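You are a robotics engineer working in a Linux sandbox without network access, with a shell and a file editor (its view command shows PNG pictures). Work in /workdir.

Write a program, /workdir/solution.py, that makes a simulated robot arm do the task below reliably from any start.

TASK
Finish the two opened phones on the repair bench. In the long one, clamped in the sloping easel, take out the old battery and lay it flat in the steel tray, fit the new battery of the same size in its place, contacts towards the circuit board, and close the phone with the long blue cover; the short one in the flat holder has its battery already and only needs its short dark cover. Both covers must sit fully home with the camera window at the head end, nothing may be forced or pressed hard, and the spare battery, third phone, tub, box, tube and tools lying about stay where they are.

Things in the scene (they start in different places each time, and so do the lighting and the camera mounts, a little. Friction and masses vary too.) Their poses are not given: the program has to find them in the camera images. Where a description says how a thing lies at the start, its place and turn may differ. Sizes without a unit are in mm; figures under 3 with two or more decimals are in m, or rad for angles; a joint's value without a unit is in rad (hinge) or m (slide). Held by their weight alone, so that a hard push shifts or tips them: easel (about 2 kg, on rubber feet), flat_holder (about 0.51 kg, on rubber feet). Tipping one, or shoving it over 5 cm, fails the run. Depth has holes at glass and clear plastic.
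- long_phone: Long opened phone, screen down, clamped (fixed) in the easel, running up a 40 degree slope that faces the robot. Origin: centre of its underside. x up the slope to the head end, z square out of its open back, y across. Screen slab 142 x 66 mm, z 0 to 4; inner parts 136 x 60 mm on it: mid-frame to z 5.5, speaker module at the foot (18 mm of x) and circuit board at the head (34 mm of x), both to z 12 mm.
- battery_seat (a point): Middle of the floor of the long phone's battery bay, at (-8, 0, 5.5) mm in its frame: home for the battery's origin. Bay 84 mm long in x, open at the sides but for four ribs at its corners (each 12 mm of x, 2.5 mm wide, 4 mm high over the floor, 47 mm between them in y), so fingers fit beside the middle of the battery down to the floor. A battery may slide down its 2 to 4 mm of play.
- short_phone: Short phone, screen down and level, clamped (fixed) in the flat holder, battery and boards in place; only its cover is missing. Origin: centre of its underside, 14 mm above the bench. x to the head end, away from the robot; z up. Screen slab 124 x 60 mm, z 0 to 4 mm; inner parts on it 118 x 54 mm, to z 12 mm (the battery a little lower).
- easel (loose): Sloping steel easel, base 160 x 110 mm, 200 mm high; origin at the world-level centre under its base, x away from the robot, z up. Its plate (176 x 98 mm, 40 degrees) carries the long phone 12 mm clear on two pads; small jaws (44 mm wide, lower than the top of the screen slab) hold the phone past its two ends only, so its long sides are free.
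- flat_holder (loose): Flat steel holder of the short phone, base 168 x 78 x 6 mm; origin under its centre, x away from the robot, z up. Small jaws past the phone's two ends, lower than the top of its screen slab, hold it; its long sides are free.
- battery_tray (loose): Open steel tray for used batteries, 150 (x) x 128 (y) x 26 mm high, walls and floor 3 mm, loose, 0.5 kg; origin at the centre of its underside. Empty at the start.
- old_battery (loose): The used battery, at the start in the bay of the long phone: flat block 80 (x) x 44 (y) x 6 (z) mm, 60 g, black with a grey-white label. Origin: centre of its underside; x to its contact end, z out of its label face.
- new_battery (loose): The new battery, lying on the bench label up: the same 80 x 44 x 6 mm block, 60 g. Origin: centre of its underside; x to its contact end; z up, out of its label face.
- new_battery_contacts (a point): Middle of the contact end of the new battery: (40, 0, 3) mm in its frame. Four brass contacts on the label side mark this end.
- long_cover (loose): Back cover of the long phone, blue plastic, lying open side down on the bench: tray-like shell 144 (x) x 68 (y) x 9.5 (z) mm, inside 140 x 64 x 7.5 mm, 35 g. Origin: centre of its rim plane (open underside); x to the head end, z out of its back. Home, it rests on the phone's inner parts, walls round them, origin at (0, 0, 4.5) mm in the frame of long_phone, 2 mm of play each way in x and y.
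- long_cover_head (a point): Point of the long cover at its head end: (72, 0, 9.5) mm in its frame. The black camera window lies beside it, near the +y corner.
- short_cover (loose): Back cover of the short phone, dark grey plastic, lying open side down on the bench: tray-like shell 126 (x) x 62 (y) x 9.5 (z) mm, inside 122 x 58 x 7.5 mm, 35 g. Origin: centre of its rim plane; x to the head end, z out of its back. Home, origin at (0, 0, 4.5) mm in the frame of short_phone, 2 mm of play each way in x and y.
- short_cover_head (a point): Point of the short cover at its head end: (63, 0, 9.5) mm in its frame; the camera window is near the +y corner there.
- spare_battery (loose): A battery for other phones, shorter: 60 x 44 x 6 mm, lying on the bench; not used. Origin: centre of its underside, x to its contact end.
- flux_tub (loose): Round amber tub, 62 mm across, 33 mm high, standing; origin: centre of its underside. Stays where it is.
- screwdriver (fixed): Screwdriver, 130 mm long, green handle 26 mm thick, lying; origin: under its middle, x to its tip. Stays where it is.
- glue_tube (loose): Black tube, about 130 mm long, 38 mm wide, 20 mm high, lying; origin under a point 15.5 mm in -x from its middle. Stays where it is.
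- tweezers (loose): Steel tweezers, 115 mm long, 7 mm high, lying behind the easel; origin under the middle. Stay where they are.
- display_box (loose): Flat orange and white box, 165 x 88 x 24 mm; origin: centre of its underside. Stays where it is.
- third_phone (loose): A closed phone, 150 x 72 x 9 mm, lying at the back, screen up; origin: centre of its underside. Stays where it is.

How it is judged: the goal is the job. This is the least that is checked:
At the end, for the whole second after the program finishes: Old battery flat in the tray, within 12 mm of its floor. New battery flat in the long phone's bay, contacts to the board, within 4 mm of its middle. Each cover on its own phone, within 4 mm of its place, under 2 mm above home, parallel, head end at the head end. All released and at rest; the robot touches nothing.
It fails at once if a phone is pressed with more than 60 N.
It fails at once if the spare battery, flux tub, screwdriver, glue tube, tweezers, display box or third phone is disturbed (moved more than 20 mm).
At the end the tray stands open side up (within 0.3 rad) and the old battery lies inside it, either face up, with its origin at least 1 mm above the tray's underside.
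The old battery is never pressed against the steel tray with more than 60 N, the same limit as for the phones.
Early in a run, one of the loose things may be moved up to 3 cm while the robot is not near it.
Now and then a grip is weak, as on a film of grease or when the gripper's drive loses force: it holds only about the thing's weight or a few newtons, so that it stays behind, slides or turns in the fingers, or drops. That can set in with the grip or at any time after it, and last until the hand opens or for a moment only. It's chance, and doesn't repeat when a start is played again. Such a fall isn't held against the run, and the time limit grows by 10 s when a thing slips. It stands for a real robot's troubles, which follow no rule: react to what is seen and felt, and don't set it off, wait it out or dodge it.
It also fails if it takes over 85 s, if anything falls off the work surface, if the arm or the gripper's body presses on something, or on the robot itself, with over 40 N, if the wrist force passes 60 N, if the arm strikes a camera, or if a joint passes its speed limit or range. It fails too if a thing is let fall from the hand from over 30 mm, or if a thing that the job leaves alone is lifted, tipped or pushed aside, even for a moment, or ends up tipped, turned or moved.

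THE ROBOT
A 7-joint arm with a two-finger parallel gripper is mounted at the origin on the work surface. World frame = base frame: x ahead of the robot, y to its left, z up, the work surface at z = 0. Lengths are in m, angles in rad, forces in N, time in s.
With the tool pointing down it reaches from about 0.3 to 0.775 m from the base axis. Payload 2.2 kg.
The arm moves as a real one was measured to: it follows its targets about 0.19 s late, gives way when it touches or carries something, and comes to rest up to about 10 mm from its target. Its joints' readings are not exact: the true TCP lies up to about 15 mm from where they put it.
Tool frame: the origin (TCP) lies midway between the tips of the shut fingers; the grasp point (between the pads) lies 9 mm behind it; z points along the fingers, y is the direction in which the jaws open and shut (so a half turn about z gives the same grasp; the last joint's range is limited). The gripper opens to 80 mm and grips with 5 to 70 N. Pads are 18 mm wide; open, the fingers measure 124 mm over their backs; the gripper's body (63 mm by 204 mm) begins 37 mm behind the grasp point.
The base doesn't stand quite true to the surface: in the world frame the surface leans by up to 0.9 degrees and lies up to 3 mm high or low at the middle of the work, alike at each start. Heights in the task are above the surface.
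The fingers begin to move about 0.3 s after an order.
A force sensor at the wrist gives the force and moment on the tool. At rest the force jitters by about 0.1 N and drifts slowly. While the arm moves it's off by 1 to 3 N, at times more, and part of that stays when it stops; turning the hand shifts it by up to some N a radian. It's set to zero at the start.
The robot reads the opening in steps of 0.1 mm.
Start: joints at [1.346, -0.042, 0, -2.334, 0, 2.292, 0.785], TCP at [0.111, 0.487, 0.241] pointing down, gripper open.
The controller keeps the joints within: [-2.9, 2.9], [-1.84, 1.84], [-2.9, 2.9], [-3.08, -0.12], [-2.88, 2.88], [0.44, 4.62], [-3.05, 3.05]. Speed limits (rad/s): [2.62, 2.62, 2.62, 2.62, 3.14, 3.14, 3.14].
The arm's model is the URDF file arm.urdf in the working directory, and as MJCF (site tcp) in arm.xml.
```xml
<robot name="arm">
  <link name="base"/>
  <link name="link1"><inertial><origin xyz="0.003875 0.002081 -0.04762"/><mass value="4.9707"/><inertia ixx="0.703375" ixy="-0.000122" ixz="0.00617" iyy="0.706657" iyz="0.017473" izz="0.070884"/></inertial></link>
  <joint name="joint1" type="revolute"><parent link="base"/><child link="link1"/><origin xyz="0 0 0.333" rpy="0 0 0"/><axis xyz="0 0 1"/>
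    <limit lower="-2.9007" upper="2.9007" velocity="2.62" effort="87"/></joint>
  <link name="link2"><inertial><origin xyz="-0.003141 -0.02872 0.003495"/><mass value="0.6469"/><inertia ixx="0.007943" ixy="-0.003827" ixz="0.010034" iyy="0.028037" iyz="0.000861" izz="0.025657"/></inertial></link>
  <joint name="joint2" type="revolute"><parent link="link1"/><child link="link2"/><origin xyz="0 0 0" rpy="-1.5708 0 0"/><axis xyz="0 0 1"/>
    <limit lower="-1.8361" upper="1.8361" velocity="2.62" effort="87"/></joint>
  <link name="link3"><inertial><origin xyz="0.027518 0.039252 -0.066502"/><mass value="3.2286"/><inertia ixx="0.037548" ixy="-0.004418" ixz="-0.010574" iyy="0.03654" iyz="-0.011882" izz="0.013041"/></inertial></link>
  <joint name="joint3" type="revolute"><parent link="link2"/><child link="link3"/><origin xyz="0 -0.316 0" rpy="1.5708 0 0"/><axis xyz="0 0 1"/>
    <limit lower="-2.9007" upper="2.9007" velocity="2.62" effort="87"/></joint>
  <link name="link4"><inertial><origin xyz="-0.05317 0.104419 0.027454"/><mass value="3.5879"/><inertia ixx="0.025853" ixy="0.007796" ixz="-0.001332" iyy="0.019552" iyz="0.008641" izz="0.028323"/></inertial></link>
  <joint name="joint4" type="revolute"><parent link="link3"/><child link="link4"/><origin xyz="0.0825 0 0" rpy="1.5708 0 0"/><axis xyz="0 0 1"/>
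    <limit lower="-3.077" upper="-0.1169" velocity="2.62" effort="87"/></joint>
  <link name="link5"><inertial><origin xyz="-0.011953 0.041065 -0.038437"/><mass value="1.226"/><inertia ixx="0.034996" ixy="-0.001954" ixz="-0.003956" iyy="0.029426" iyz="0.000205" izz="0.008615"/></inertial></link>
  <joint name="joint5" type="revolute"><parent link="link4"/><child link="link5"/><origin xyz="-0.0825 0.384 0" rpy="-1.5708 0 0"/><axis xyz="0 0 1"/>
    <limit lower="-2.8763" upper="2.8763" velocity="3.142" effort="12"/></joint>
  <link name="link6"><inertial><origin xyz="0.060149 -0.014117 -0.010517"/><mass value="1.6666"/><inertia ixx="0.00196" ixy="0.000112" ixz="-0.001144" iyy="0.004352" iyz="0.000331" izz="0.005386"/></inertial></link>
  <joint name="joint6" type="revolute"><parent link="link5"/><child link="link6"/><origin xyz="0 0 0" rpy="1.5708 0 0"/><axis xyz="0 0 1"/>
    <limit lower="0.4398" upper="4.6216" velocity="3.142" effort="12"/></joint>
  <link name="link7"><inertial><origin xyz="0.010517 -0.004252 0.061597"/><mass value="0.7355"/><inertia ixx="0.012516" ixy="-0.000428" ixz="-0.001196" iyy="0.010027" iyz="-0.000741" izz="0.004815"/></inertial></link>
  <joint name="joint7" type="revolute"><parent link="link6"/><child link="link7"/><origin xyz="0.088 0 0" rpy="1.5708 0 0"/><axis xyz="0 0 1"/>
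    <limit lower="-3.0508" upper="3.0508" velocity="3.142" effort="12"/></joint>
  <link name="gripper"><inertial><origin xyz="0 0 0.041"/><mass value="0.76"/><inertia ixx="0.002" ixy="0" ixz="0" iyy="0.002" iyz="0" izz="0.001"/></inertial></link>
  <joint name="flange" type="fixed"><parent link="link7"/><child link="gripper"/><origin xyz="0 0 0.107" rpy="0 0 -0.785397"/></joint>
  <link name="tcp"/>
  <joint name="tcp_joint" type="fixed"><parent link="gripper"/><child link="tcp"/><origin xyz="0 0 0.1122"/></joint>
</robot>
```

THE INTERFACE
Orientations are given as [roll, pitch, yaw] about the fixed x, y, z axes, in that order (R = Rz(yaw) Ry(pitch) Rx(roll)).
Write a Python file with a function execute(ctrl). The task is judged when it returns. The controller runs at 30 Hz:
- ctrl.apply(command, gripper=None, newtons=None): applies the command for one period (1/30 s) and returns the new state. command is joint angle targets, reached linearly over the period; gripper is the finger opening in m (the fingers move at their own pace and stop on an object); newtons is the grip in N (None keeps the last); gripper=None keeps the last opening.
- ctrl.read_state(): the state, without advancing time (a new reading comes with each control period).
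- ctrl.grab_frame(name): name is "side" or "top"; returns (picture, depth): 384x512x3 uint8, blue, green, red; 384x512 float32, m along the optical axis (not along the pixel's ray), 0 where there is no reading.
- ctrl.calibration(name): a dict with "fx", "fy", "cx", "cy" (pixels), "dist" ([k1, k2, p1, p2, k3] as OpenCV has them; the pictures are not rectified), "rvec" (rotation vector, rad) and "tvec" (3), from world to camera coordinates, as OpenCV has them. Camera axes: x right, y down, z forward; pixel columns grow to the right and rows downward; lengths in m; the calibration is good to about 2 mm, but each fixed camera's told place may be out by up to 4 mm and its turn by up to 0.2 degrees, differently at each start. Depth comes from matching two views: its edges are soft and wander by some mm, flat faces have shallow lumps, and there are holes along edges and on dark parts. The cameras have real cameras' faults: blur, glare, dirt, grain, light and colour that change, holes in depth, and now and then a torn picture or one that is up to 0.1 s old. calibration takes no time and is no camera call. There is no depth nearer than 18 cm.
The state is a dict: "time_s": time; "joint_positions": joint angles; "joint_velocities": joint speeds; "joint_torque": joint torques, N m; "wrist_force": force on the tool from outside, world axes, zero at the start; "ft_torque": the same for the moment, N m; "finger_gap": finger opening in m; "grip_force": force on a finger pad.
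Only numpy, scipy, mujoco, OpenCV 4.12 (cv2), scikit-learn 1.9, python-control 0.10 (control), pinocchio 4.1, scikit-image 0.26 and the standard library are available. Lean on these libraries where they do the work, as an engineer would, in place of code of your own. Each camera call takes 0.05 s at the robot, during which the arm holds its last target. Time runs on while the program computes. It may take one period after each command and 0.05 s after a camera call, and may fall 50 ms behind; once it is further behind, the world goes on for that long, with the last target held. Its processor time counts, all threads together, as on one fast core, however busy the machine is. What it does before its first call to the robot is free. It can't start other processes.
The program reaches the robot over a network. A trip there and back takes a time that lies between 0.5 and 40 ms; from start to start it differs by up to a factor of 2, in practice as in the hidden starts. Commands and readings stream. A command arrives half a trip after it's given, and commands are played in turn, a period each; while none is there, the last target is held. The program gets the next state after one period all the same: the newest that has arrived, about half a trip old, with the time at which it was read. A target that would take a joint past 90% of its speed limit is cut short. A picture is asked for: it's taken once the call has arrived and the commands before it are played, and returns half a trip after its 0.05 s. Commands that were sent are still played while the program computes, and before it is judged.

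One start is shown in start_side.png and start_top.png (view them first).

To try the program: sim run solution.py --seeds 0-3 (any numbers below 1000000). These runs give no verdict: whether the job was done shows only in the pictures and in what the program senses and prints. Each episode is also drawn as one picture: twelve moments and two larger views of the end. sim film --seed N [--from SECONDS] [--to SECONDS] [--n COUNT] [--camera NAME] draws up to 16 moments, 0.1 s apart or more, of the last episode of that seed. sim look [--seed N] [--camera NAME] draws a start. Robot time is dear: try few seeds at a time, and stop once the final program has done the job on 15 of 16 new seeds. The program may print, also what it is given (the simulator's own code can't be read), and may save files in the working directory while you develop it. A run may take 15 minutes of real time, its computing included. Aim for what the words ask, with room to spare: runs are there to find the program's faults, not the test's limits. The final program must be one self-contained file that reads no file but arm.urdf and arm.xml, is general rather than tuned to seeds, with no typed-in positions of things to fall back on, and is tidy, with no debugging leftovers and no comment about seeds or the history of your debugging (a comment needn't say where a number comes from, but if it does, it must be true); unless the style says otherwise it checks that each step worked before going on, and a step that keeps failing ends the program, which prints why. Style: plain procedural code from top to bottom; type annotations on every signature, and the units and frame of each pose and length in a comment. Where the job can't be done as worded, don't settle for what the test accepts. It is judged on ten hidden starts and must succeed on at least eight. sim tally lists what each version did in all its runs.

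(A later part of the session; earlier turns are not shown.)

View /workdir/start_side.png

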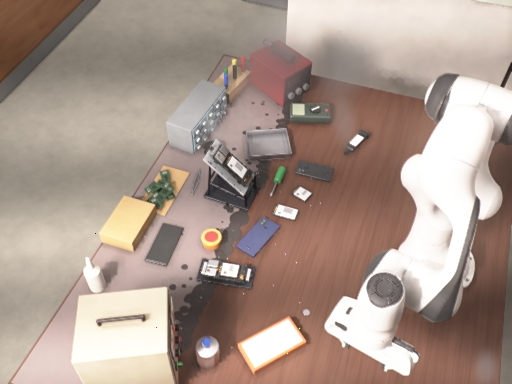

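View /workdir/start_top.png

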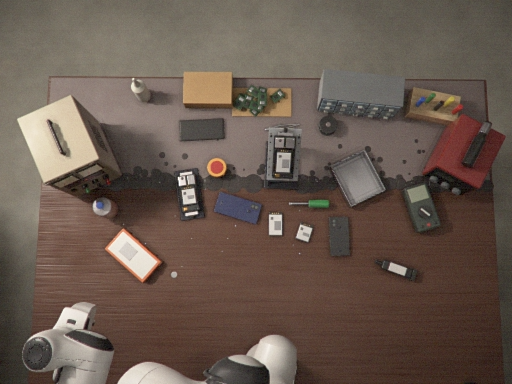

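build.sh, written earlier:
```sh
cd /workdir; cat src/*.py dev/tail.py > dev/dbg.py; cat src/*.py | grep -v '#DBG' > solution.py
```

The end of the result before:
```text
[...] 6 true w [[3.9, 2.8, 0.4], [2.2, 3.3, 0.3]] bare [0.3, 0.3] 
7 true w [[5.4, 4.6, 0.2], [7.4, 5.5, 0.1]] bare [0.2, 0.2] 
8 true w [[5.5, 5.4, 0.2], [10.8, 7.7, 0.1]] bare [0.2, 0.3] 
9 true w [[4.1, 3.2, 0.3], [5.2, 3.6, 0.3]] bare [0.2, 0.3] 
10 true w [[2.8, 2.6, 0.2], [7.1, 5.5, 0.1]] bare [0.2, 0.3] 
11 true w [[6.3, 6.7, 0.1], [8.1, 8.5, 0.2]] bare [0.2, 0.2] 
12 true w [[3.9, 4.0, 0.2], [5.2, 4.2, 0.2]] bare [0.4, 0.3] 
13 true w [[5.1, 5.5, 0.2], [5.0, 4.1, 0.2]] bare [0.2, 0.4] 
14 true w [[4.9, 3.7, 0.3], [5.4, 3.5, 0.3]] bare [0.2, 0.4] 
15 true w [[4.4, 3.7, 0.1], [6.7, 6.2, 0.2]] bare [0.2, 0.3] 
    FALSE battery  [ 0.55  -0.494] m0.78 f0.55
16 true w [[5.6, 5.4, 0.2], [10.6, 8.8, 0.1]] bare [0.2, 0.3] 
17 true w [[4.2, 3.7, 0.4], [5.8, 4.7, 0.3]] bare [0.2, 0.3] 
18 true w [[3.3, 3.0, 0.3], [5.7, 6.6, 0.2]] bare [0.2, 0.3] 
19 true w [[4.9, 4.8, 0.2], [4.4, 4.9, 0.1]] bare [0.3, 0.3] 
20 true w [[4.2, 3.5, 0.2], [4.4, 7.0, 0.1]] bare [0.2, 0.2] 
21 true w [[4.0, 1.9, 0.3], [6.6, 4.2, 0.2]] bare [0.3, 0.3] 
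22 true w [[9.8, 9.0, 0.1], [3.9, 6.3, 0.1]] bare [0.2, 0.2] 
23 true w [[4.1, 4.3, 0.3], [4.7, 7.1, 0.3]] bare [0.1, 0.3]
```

```bash
cd /workdir; python - <<'E'
import sys; sys.path.insert(0,'dev'); from ed import *
sub('src/e_scene.py',"if found > (0.4 if shape is TRAY else 0.55):","if found > {TRAY: 0.4, EASEL: 0.5}.get(shape, 0.62):")
sub('src/e_scene.py',"WINDOW_SEEN = 1.5","WINDOW_SEEN = 1.4")
E
cat > dev/go.sh <<'E'
cd /workdir; sh dev/build.sh; sim run dev/dbg.py --seeds $1 > /tmp/out_$1.txt; grep -v -E 'travel|  grip|level|peaks_|File "|\^\^|~~' /tmp/out_$1.txt | sed -E 's/([0-9]\.[0-9]{4})[0-9]+/\1/g; s/^    //' 
E
sh dev/go.sh 1; sh dev/go.sh 12; sh dev/go.sh 21
```

```text
seed 1: stopped at 84.53 s: the program stopped with an error, or used up its computing time (84.53 s, 2.09 s of it while the program computed)
  peaks (forces smoothed over 0.04 s; joint_speed as a share of its limit): {'wrist_N': 18.77, 'joint_speed': 0.62}
  printed:
Traceback (most recent call last):
KeyError: 'late'
  touch old battery -0.0002 [ 0. -0.  0.  0. -0.  0.] 5.1167
  inspect 0.94 [-1.9  0.2 -0.2 -0.2 14.4  0.8] 6.6333
     then 0.94 [-1.5  0.1 -0.  -0.   0.   0.5]
  lay 0.0018 9.5667
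12.6 s: the old battery is in its place
  touch new battery 0.0001 [ 0.  0.  0. -0. -0. -0.] 15.2
  inspect 0.91 [-2.4  0.6 -0.  -0.4 18.8  2.4] 18.2917
     then 0.93 [-2.   0.4 -0.  -0.   0.   1.3]
  early contact [0.0032 0.0033 0.0154]
  no wall 0
the new battery did not go home
  inspect 0.83 [ 0.4 -0.6 -0.1 -0.3 16.1  0.5] 21.2833
     then 0.87 [ 0.8 -0.3 -0.  -0.   0.  -0.3]
  early contact [-0.0001  0.0034  0.0155]
  wall 0 [ 0.3  3.  16.5] [-1.9  3.2 16.9] [ 0.4  0.3 -0.7] 23.05
  no wall 1
the new battery did not go home
  inspect 0.85 [-0.  -0.3  0.2  0.1 -9.3  0.6] 25.2417
     then 0.85 [-0.4 -0.2  0.   0.  -0.  -0.3]
  early contact [0.0019 0.0005 0.0155]
  no wall 0
the new battery did not go home
28.2 s: the new battery does not fit as it is held
  lay -0.0001 30.825
  on phone new battery 0.4 [ 2.2 -5.6  0.2 -1.2  9.1 -2.4]
  on phone new battery 0.53 [ 16.7  -7.6  -2.  -32.3  48.6 -19.7]
  touch new battery 0.0005 [ 0.  0.  0.  0. -0.  0.] 36.1083
  inspect 0.86 [ 0.7  1.  -0.  -0.6 17.2  1.2] 39.4
     then 0.88 [ 1.1  0.6 -0.  -0.   0.   1.4]
  early contact [0.0041 0.0031 0.0152]
  no wall 0
the new battery did not go home
  inspect 0.84 [ 0.1 -0.6 -0.  -0.5 17.9 -0.3] 42.425
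     then 0.86 [ 0.5 -0.3 -0.  -0.   0.  -0.5]
  early contact [-0.      0.0034  0.0155]
  no wall 0
the new battery did not go home
  inspect 0.9 [-0.6 -0.3 -0.2 -0.6 23.9 -0. ] 45.7167
     then 0.88 [ 0.1 -0.1 -0.  -0.   0.  -0.1]
  early contact [0.     0.0033 0.0157]
  no wall 0
the new battery did not go home
48.6 s: the new battery does not fit as it is held
  lay -0.0001 51.2167
  on phone new battery 0.4 [ 2.1 -5.5  0.  -0.9  9.  -3.4]
  on phone new battery 0.54 [ 16.3  -7.3  -2.5 -26.   56.9 -18.2]
  touch new battery 0.0002 [ 0.  0.  0.  0.  0. -0.] 56.45
  inspect 0.9 [ 0.7  1.   0.  -0.6 18.2  2.4] 59.575
     then 0.9 [ 1.1  0.6 -0.  -0.   0.   1.7]
  early contact [0.0037 0.0032 0.015 ]
  no wall 0
the new battery did not go home
  inspect 0.86 [ 0.1 -0.7 -0.  -0.4 18.6  0.3] 62.5583
     then 0.85 [ 0.5 -0.3 -0.  -0.   0.  -0.4]
  early contact [-0.      0.0034  0.0154]
  no wall 0
the new battery did not go home
  inspect 0.88 [ 0.  -0.3  0.1 -0.4 18.7  1.4] 65.85
     then 0.89 [ 0.4 -0.2 -0.  -0.   0.   0.1]
  early contact [0.0019 0.003  0.0142]
  wall 0 [ 3.5  3.  15.2] [ 1.3  2.9 16.1] [ 1.6 -0.2 -2.4] 67.45
  wall 1 [ 3.5 -2.7 15.2] [ 4.  -4.4 16.1] [ 1.3  1.2 -1.3] 68.4833
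  down True [  3.9  -4.5  20.5  75.1 -82.2  -2.9] [-1.3 -1.   8.6] 68.9167
the new battery did not go home
69.4 s: the new battery does not fit as it is held
  lay -0.0006 72.05
  on phone new battery 0.37 [ 2.  -5.5  0.2 -0.8 10.8 -4.4]
  on phone new battery 0.53 [ 16.   -7.7  -2.2 -27.2  60.6 -15.1]
  slide [-0.0129  0.0075      0.        ] -1.3895e-05 77.3333
  slid [-0.1702 -1.5307  6.5766] 78.1
78.6 s: the new battery had to be slid clear of its neighbours
  on phone new battery 0.54 [ 1.4  5.2 -0.8 -0.3  7.3 -7.6]
  on phone new battery 0.37 [-32.1   6.   -1.1  -3.7   6.7  -9.8]
  touch new battery -8.2752e-06 [-0.014 -0.     0.     0.     0.     0.   ] 82.7583
log 00.4534
seed 1 drawn, picture: /workdir/pics/film_41_1.png
1 run
seed 12: stopped at 84.53 s: the program stopped with an error, or used up its computing time (84.53 s, 2.02 s of it while the program computed)
  peaks (forces smoothed over 0.04 s; joint_speed as a share of its limit): {'wrist_N': 11.03, 'joint_speed': 0.67}
  printed:
Traceback (most recent call last):
KeyError: 'late'
  touch old battery 0.0004 [ 0.  0.  0. -0. -0. -0.] 5.0917
  inspect 0.98 [-2.2  0.5  0.1  0.1 -3.1  0.5] 6.65
     then 0.95 [-2.3  0.3  0.   0.  -0.   0.6]
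  lay 0.0012 9.5583
12.7 s: the old battery is in its place
  touch new battery 0.0010 [0. 0. 0. 0. 0. 0.] 15.0417
  inspect 0.94 [-2.3 -0.8 -0.2 -0.2 17.3 -2.5] 17.8917
     then 0.94 [-1.9 -0.4 -0.  -0.   0.  -1.2]
  wall 0 [-2.   3.   1.7] [-4.2  3.   1.8] [ 1.5 -0.  -0.2] 19.8917
  wall 1 [-2.   1.9  1.7] [-1.7  0.2  0.8] [-0.4  1.1 -0.3] 20.625
  down True [-1.6  2.1 -0.6  0.5 -0.3 -1.1] [-1.2 -0.4  6.1] 22.3583
  on phone new battery 0.98 [ -2.3   1.2   0.   -5.3 -20.4  -0.5]
25.1 s: the new battery is in its place
  touch long cover 3.4781e-05 [ 0.  0.  0.  0.  0. -0.] 28.7333
  inspect 0.73 [ -0.9   0.5   0.1   0.1 -73.1  15.1] 32.9917
  wall 0 [-3.7  3.   4.3] [-5.9  3.   4.8] [ 1.6 -0.2 -0.1] 35.125
  wall 1 [-3.7  2.9  4.3] [-3.9  0.7  3.7] [-0.4  2.1 -0.1] 35.9583
  down True [-2.7  2.8  1.4  2.3 -1.3 -1.6] [-0.8 -0.7  6.3] 37.425
  on phone long cover 0.82 [-2.6  0.2 -0.8  7.   8.2 -4.9]
40.2 s: the long cover is in its place
  touch short cover 0.0007 [0. 0. 0. 0. 0. 0.] 42.625
  inspect 0.61 [-0.2 -1.1  0.8 -0.2  2.4 -2.8] 45.6833
     then 0.64 [-0.9 -0.8  0.   0.  -0.  -3.1]
  wall 0 [-3.9  3.   4.3] [-6.1  3.1  4.4] [ 2.1  0.  -0.3] 49.2667
  wall 1 [-3.9 -1.5  4.3] [-3.6 -3.7  3.6] [ 0.3  1.7 -0.4] 50.3667
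  down False [-3.4 -1.1  0.1  1.  -3.2 -0.2] [-0.8 -0.3  5.5] 52.2
the short cover did not go home
  inspect 0.63 [ 0.4  0.1  1.  -0.2 13.3  1.8] 54.45
     then 0.58 [0.  0.  0.  0.  0.  1.4]
  wall 0 [-4.3  3.   3.3] [-6.5  3.   3.8] [ 2.2  0.2 -0.4] 58.075
  wall 1 [-4.3 -1.4  3.3] [-3.8 -3.6  3.4] [0.2 1.8 0.5] 59.2083
  down False [-3.9 -1.1  0.1  1.2 -2.6 -0.9] [-1.  -0.1  5.8] 61.0417
the short cover did not go home
  inspect 0.69 [ 0.6  0.2  1.  -0.4 11.3  1.2] 63.3
     then 0.66 [ 0.1  0.   0.   0.  -0.   1.1]
  wall 0 [-3.7  3.   3.3] [-5.9  3.2  3.8] [ 1.3 -0.   0.2] 66.8583
  wall 1 [-3.7 -2.1  3.3] [-3.4 -4.3  2.9] [-0.1  1.4 -0.5] 67.9917
  down False [-3.2 -1.6  0.1  1.3 -3.  -0.4] [-1.2 -0.6  5.6] 69.825
the short cover did not go home
70.3 s: the short cover does not fit as it is held
  lay -8.0286e-05 72.525
  touch short cover 0.0002 [ 0.  0.  0.  0.  0. -0.] 77.95
  inspect 0.71 [-2.6 -0.5  1.2 -0.6 10.4  2.3] 80.8417
     then 0.66 [-3.2 -0.4  0.   0.  -0.   0.2]
  wall 0 [-4.1  3.   4.3] [-6.3  3.   4.4] [ 2.1  0.  -0.2] 84.425
log 00.2087
seed 12 drawn, picture: /workdir/pics/film_42_12.png
1 run
seed 21: ran (54.04 s, 1.77 s of it while the program computed)
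  peaks (forces smoothed over 0.04 s; joint_speed as a share of its limit): {'wrist_N': 10.66, 'joint_speed': 0.66}
  printed:
  touch old battery 0.0008 [ 0. -0.  0. -0.  0.  0.] 4.9333
  inspect 1.0 [-2.5  1.3  0.1 -0.2 -1.5  1.8] 6.4833
     then 1.0 [-2.6  0.8 -0.  -0.   0.   1.8]
  lay 8.6471e-05 9.2667
12.3 s: the old battery is in its place
  touch new battery 0.0010 [ 0.  0. -0. -0.  0.  0.] 14.6
  inspect 0.96 [-2.1 -0.6 -0.1 -0.4 12.7 -0.4] 17.65
     then 0.96 [-1.8 -0.3 -0.  -0.   0.  -0.6]
  wall 0 [-1.6  3.   1.7] [-3.8  2.9  1.8] [ 2.2 -0.5  0. ] 19.6833
  wall 1 [-1.6  0.7  1.7] [-1.5 -1.   1.4] [-0.   2.1 -0.4] 20.6167
  down True [-1.3  0.8 -0.6  0.  -0.   0.8] [-1.8 -0.8  6.1] 22.25
  on phone new battery 0.99 [ -2.2   0.7  -0.5  -5.6 -24.1   0.9]
24.9 s: the new battery is in its place
  touch long cover -0.0001 [ 0.  0.  0.  0. -0.  0.] 27.8167
  inspect 0.8 [  2.7  -0.6  -0.3   0.2   8.4 -10.6] 31.175
     then 0.81 [ 2.9 -0.6 -0.   0.   0.  -5.6]
  wall 0 [-1.6  3.   4.3] [-3.8  3.   4.8] [ 1.7  0.1 -0.1] 33.1083
  wall 1 [-1.6  0.3  4.3] [-1.6 -1.9  3.7] [-0.2  1.4  0. ] 34.0417
  down True [-1.5  0.4  1.6  1.5 -0.4 -0.6] [-1.3 -0.2  6.6] 35.5083
  on phone long cover 0.85 [-2.1  0.6 -0.8  0.3 19.9 -4.1]
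38.1 s: the long cover is in its place
  touch short cover 0.0010 [ 0.  0.  0.  0.  0. -0.] 40.4833
  inspect 0.91 [  0.6  -0.9  -0.2   0.  -17.3  -4.8] 43.2667
     then 0.91 [ 0.3 -0.8  0.   0.  -0.  -6.1]
  wall 0 [-1.3  3.   4.3] [-3.5  2.8  4.7] [ 2.  -0.4 -0.4] 46.8917
  wall 1 [-1.3  0.6  4.3] [-1.5 -1.6  4.3] [-0.   1.6  0.3] 47.7917
  down True [-0.7  0.4  1.2 -1.1 -1.1  0.4] [-1.2  0.5  6.3] 49.525
  on phone short cover 0.72 [  0.1  -0.7   0.8  -1.1 -29.5   0. ]
52.6 s: the short cover is in its place
log 00.2651
seed 21 drawn, picture: /workdir/pics/film_43_21.png
1 run
```

```bash
cd /workdir/dev; ls ../data/run*; python -c "
from lg import *
log,F=load('00.45343'); F=[f for f in F if f[0]<22]
for f in F: print(round(f[0],1),f[1],len(f[3]),f[4][:3,3],f[6][0][:3,3],round(S.yaw_of(f[6][0]),3),round(f[6][2],2))
fits(F,('inspect_grip','refind','search','renew_easel'))"
```

View /tmp/a.png

```text
../data/run_00.20875.pkl
../data/run_00.26518.pkl
../data/run_00.33822.pkl
../data/run_00.37184.pkl
../data/run_00.45343.pkl
0 search 296 [0.651 0.054 0.   ] [ 0.64   0.053 -0.   ] 0.16 0.7
0 first_survey 60 [0.63  0.052 0.136] [0.628 0.051 0.134] 0.159 0.95
0 search 110 [0.501 0.399 0.   ] [0.5   0.399 0.   ] 0.005 0.99
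0 search 156 [ 0.63  -0.279  0.   ] [ 0.628 -0.276 -0.   ] 2.708 0.76
0 search 60 [0.515 0.18  0.   ] [0.516 0.181 0.   ] 0.912 1.0
0 search 120 [0.338 0.317 0.   ] [ 0.339  0.319 -0.   ] 2.077 1.0
0 search 120 [ 0.339  0.319 -0.   ] [ 0.339  0.319 -0.   ] -1.064 1.0
0 align_side_camera 350 [0.5 0.  0. ] [ 0.501 -0.008 -0.   ] 0.0 0.92
0 align_side_camera 350 [ 0.501 -0.008 -0.   ] [ 0.501 -0.008 -0.001] 0.0 0.93
0 search 122 [ 0.463 -0.311  0.   ] [ 0.466 -0.313  0.   ] 2.239 0.92
0 search 122 [ 0.466 -0.313  0.   ] [ 0.466 -0.313  0.   ] 2.239 0.92
3.6 look 92 [0.599 0.047 0.169] [0.597 0.055 0.169] 0.154 0.85
3.6 renew_easel 296 [ 0.64   0.053 -0.   ] [ 0.639  0.053 -0.   ] 0.158 0.73
6.2 look 92 [0.599 0.048 0.167] [0.6   0.047 0.168] 0.152 0.85
6.2 inspect_grip 60 [0.6   0.048 0.167] [0.599 0.048 0.166] 0.158 0.94
6.2 inspect_grip 60 [0.599 0.047 0.166] [0.599 0.048 0.166] 0.158 0.94
6.2 refind 156 [ 0.628 -0.276 -0.   ] [ 0.628 -0.276 -0.   ] 2.698 0.44
6.2 search 156 [ 0.622 -0.297  0.   ] [ 0.619 -0.295 -0.   ] 2.696 0.71
12.2 look 92 [ 0.423 -0.205  0.259] [ 0.423 -0.203  0.258] -0.453 0.9
12.2 search 60 [ 0.62  -0.295  0.   ] [ 0.62  -0.295  0.   ] -0.412 0.76
12.2 refind 296 [ 0.64   0.053 -0.   ] [ 0.64   0.054 -0.   ] 0.16 0.64
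12.2 search 296 [0.657 0.056 0.   ] [0.666 0.057 0.   ] 0.157 0.57
12.2 refind 60 [0.516 0.181 0.   ] [ 0.516  0.181 -0.   ] 0.92 1.0
17.9 look 92 [0.625 0.053 0.176] [0.624 0.053 0.176] 0.147 0.89
17.9 inspect_grip 60 [0.625 0.054 0.176] [0.624 0.054 0.174] 0.158 0.91
17.9 inspect_grip 60 [0.624 0.053 0.174] [0.624 0.054 0.174] 0.155 0.93
20.9 look 92 [0.606 0.051 0.181] [0.607 0.05  0.181] 0.148 0.86
20.9 inspect_grip 60 [0.606 0.051 0.179] [0.606 0.05  0.179] 0.155 0.83
20.9 inspect_grip 60 [0.606 0.051 0.179] [0.606 0.051 0.179] 0.152 0.87
```

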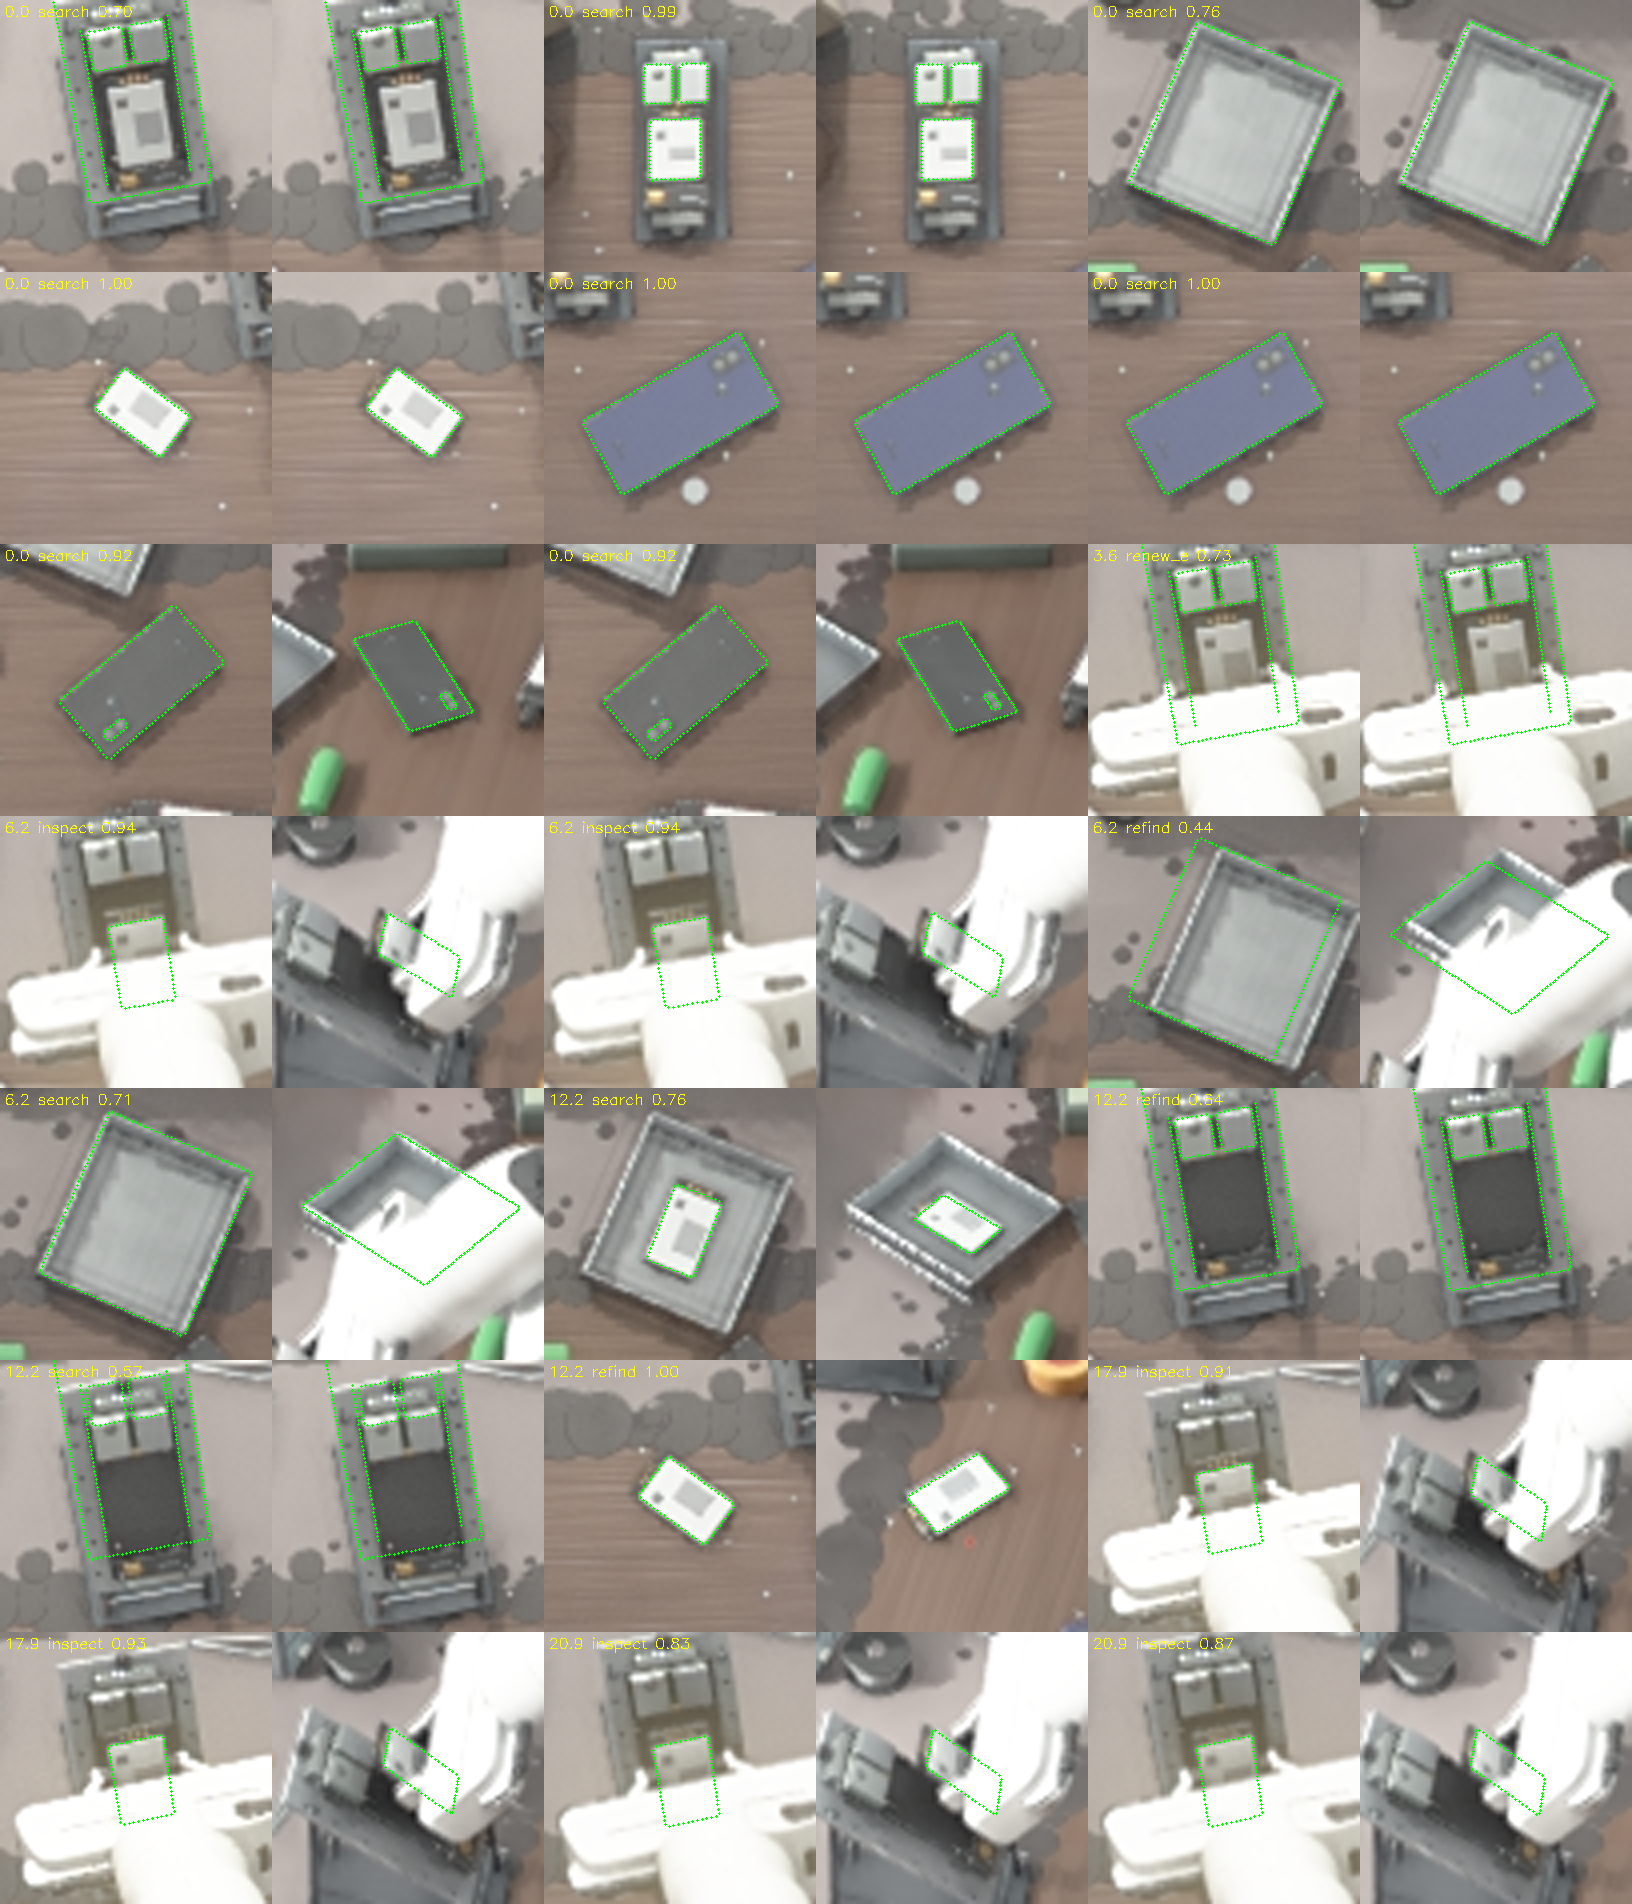

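```bash
cd /workdir/dev; python -c "
from lg import *
log,F=load('00.20875'); F=[f for f in F if 30<f[0]<50]
fits(F,('inspect_grip','seen_on_phone')); plot(log,[(33.5,38),(48,52.8)])"
cat > t18.py <<'E'
from t9 import *
o=[]
for k,d in enumerate(recs()):
    arm,sc=start(d); T=sc.things['easel'][1]; o.append(S.twist_between(T,S.match(sc.views[:1],sc.heights,S.EASEL,S.around(T,.05))[0])[[0,1,5]]*1e3)
print(np.array(o).T.round())
E
python t18.py
```

View /tmp/a.png

View /tmp/b.png

```text
[[ 11.  11.  13.  12.  13.  13.  14.  13.  12.  11.  13.  12.  14.  13.  11.   9.  12.  13.   9.  15.  10.  13.   9.  12.]
 [  1.   1.   2.  -4.   2.   6.  -1.   4.  -4.   0.  -1.   3.   3.  -5.   0.   3.  -1.   4.  -8.   6.   1.   1.  -6.   3.]
 [ 15.  -5. -30.  56. -10. -21. -52. -83. -14. -14. -46. -11.  27. -50.   1. -12.  60. -27. 133. -25. -13. -33.  33. -30.]]
```

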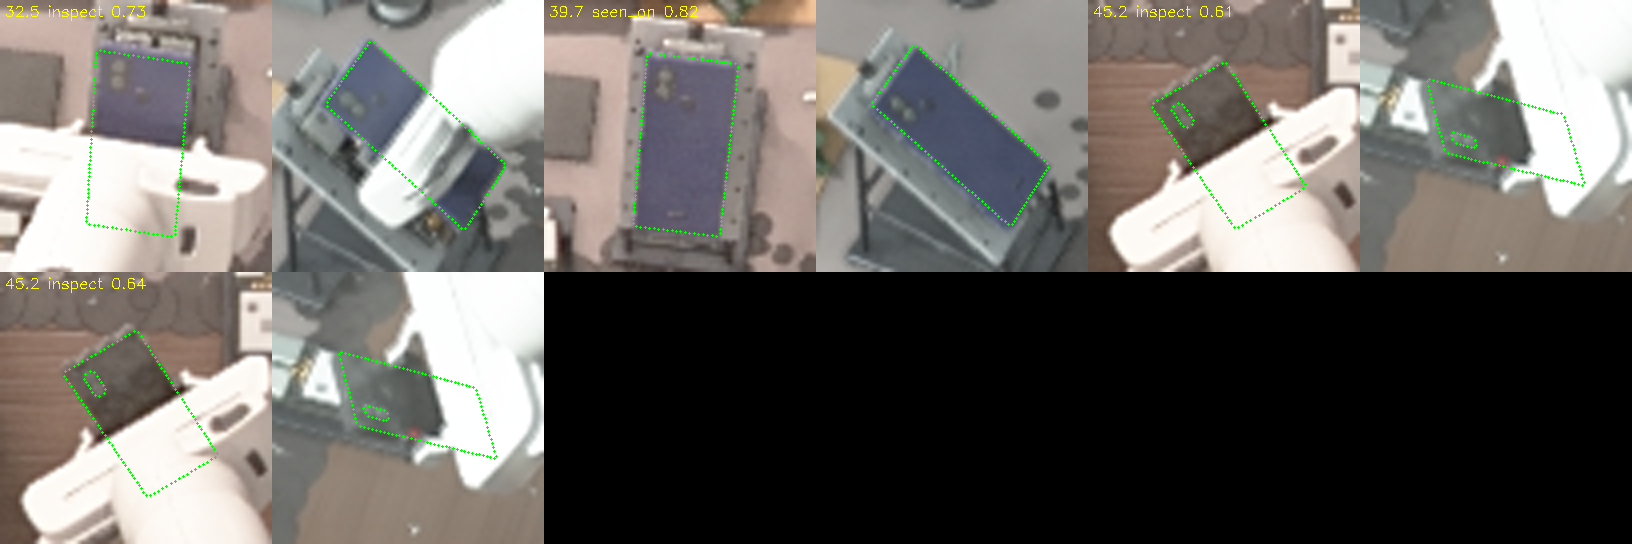

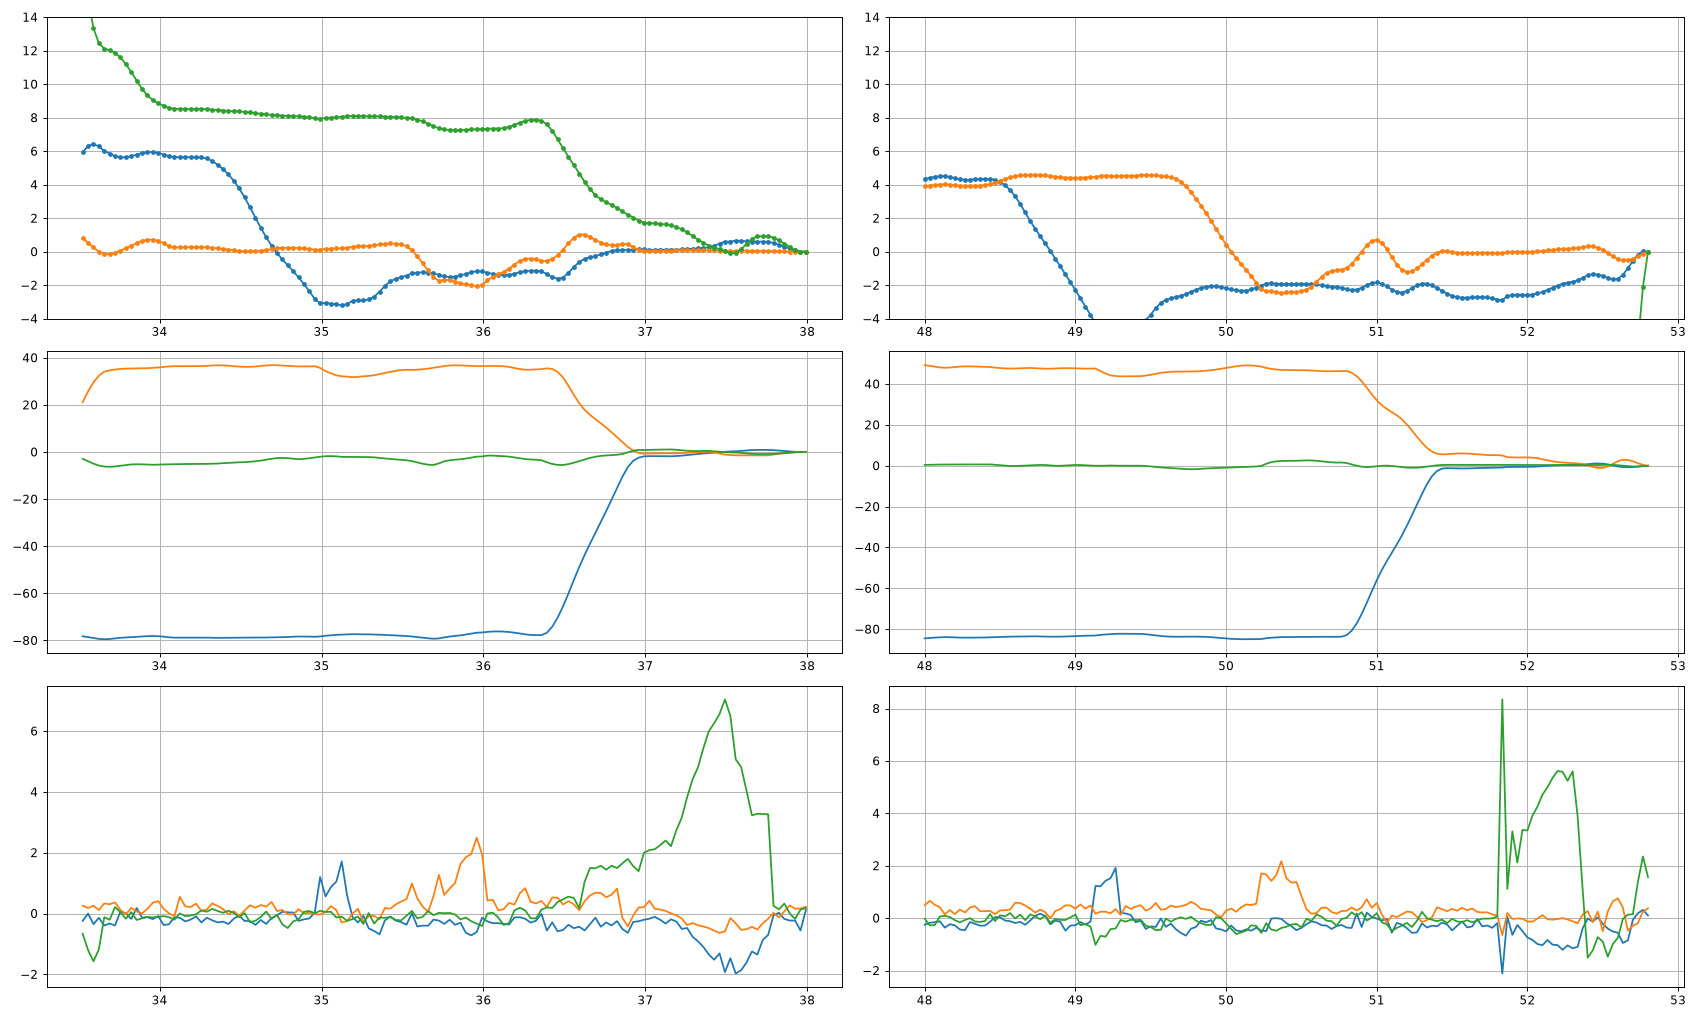

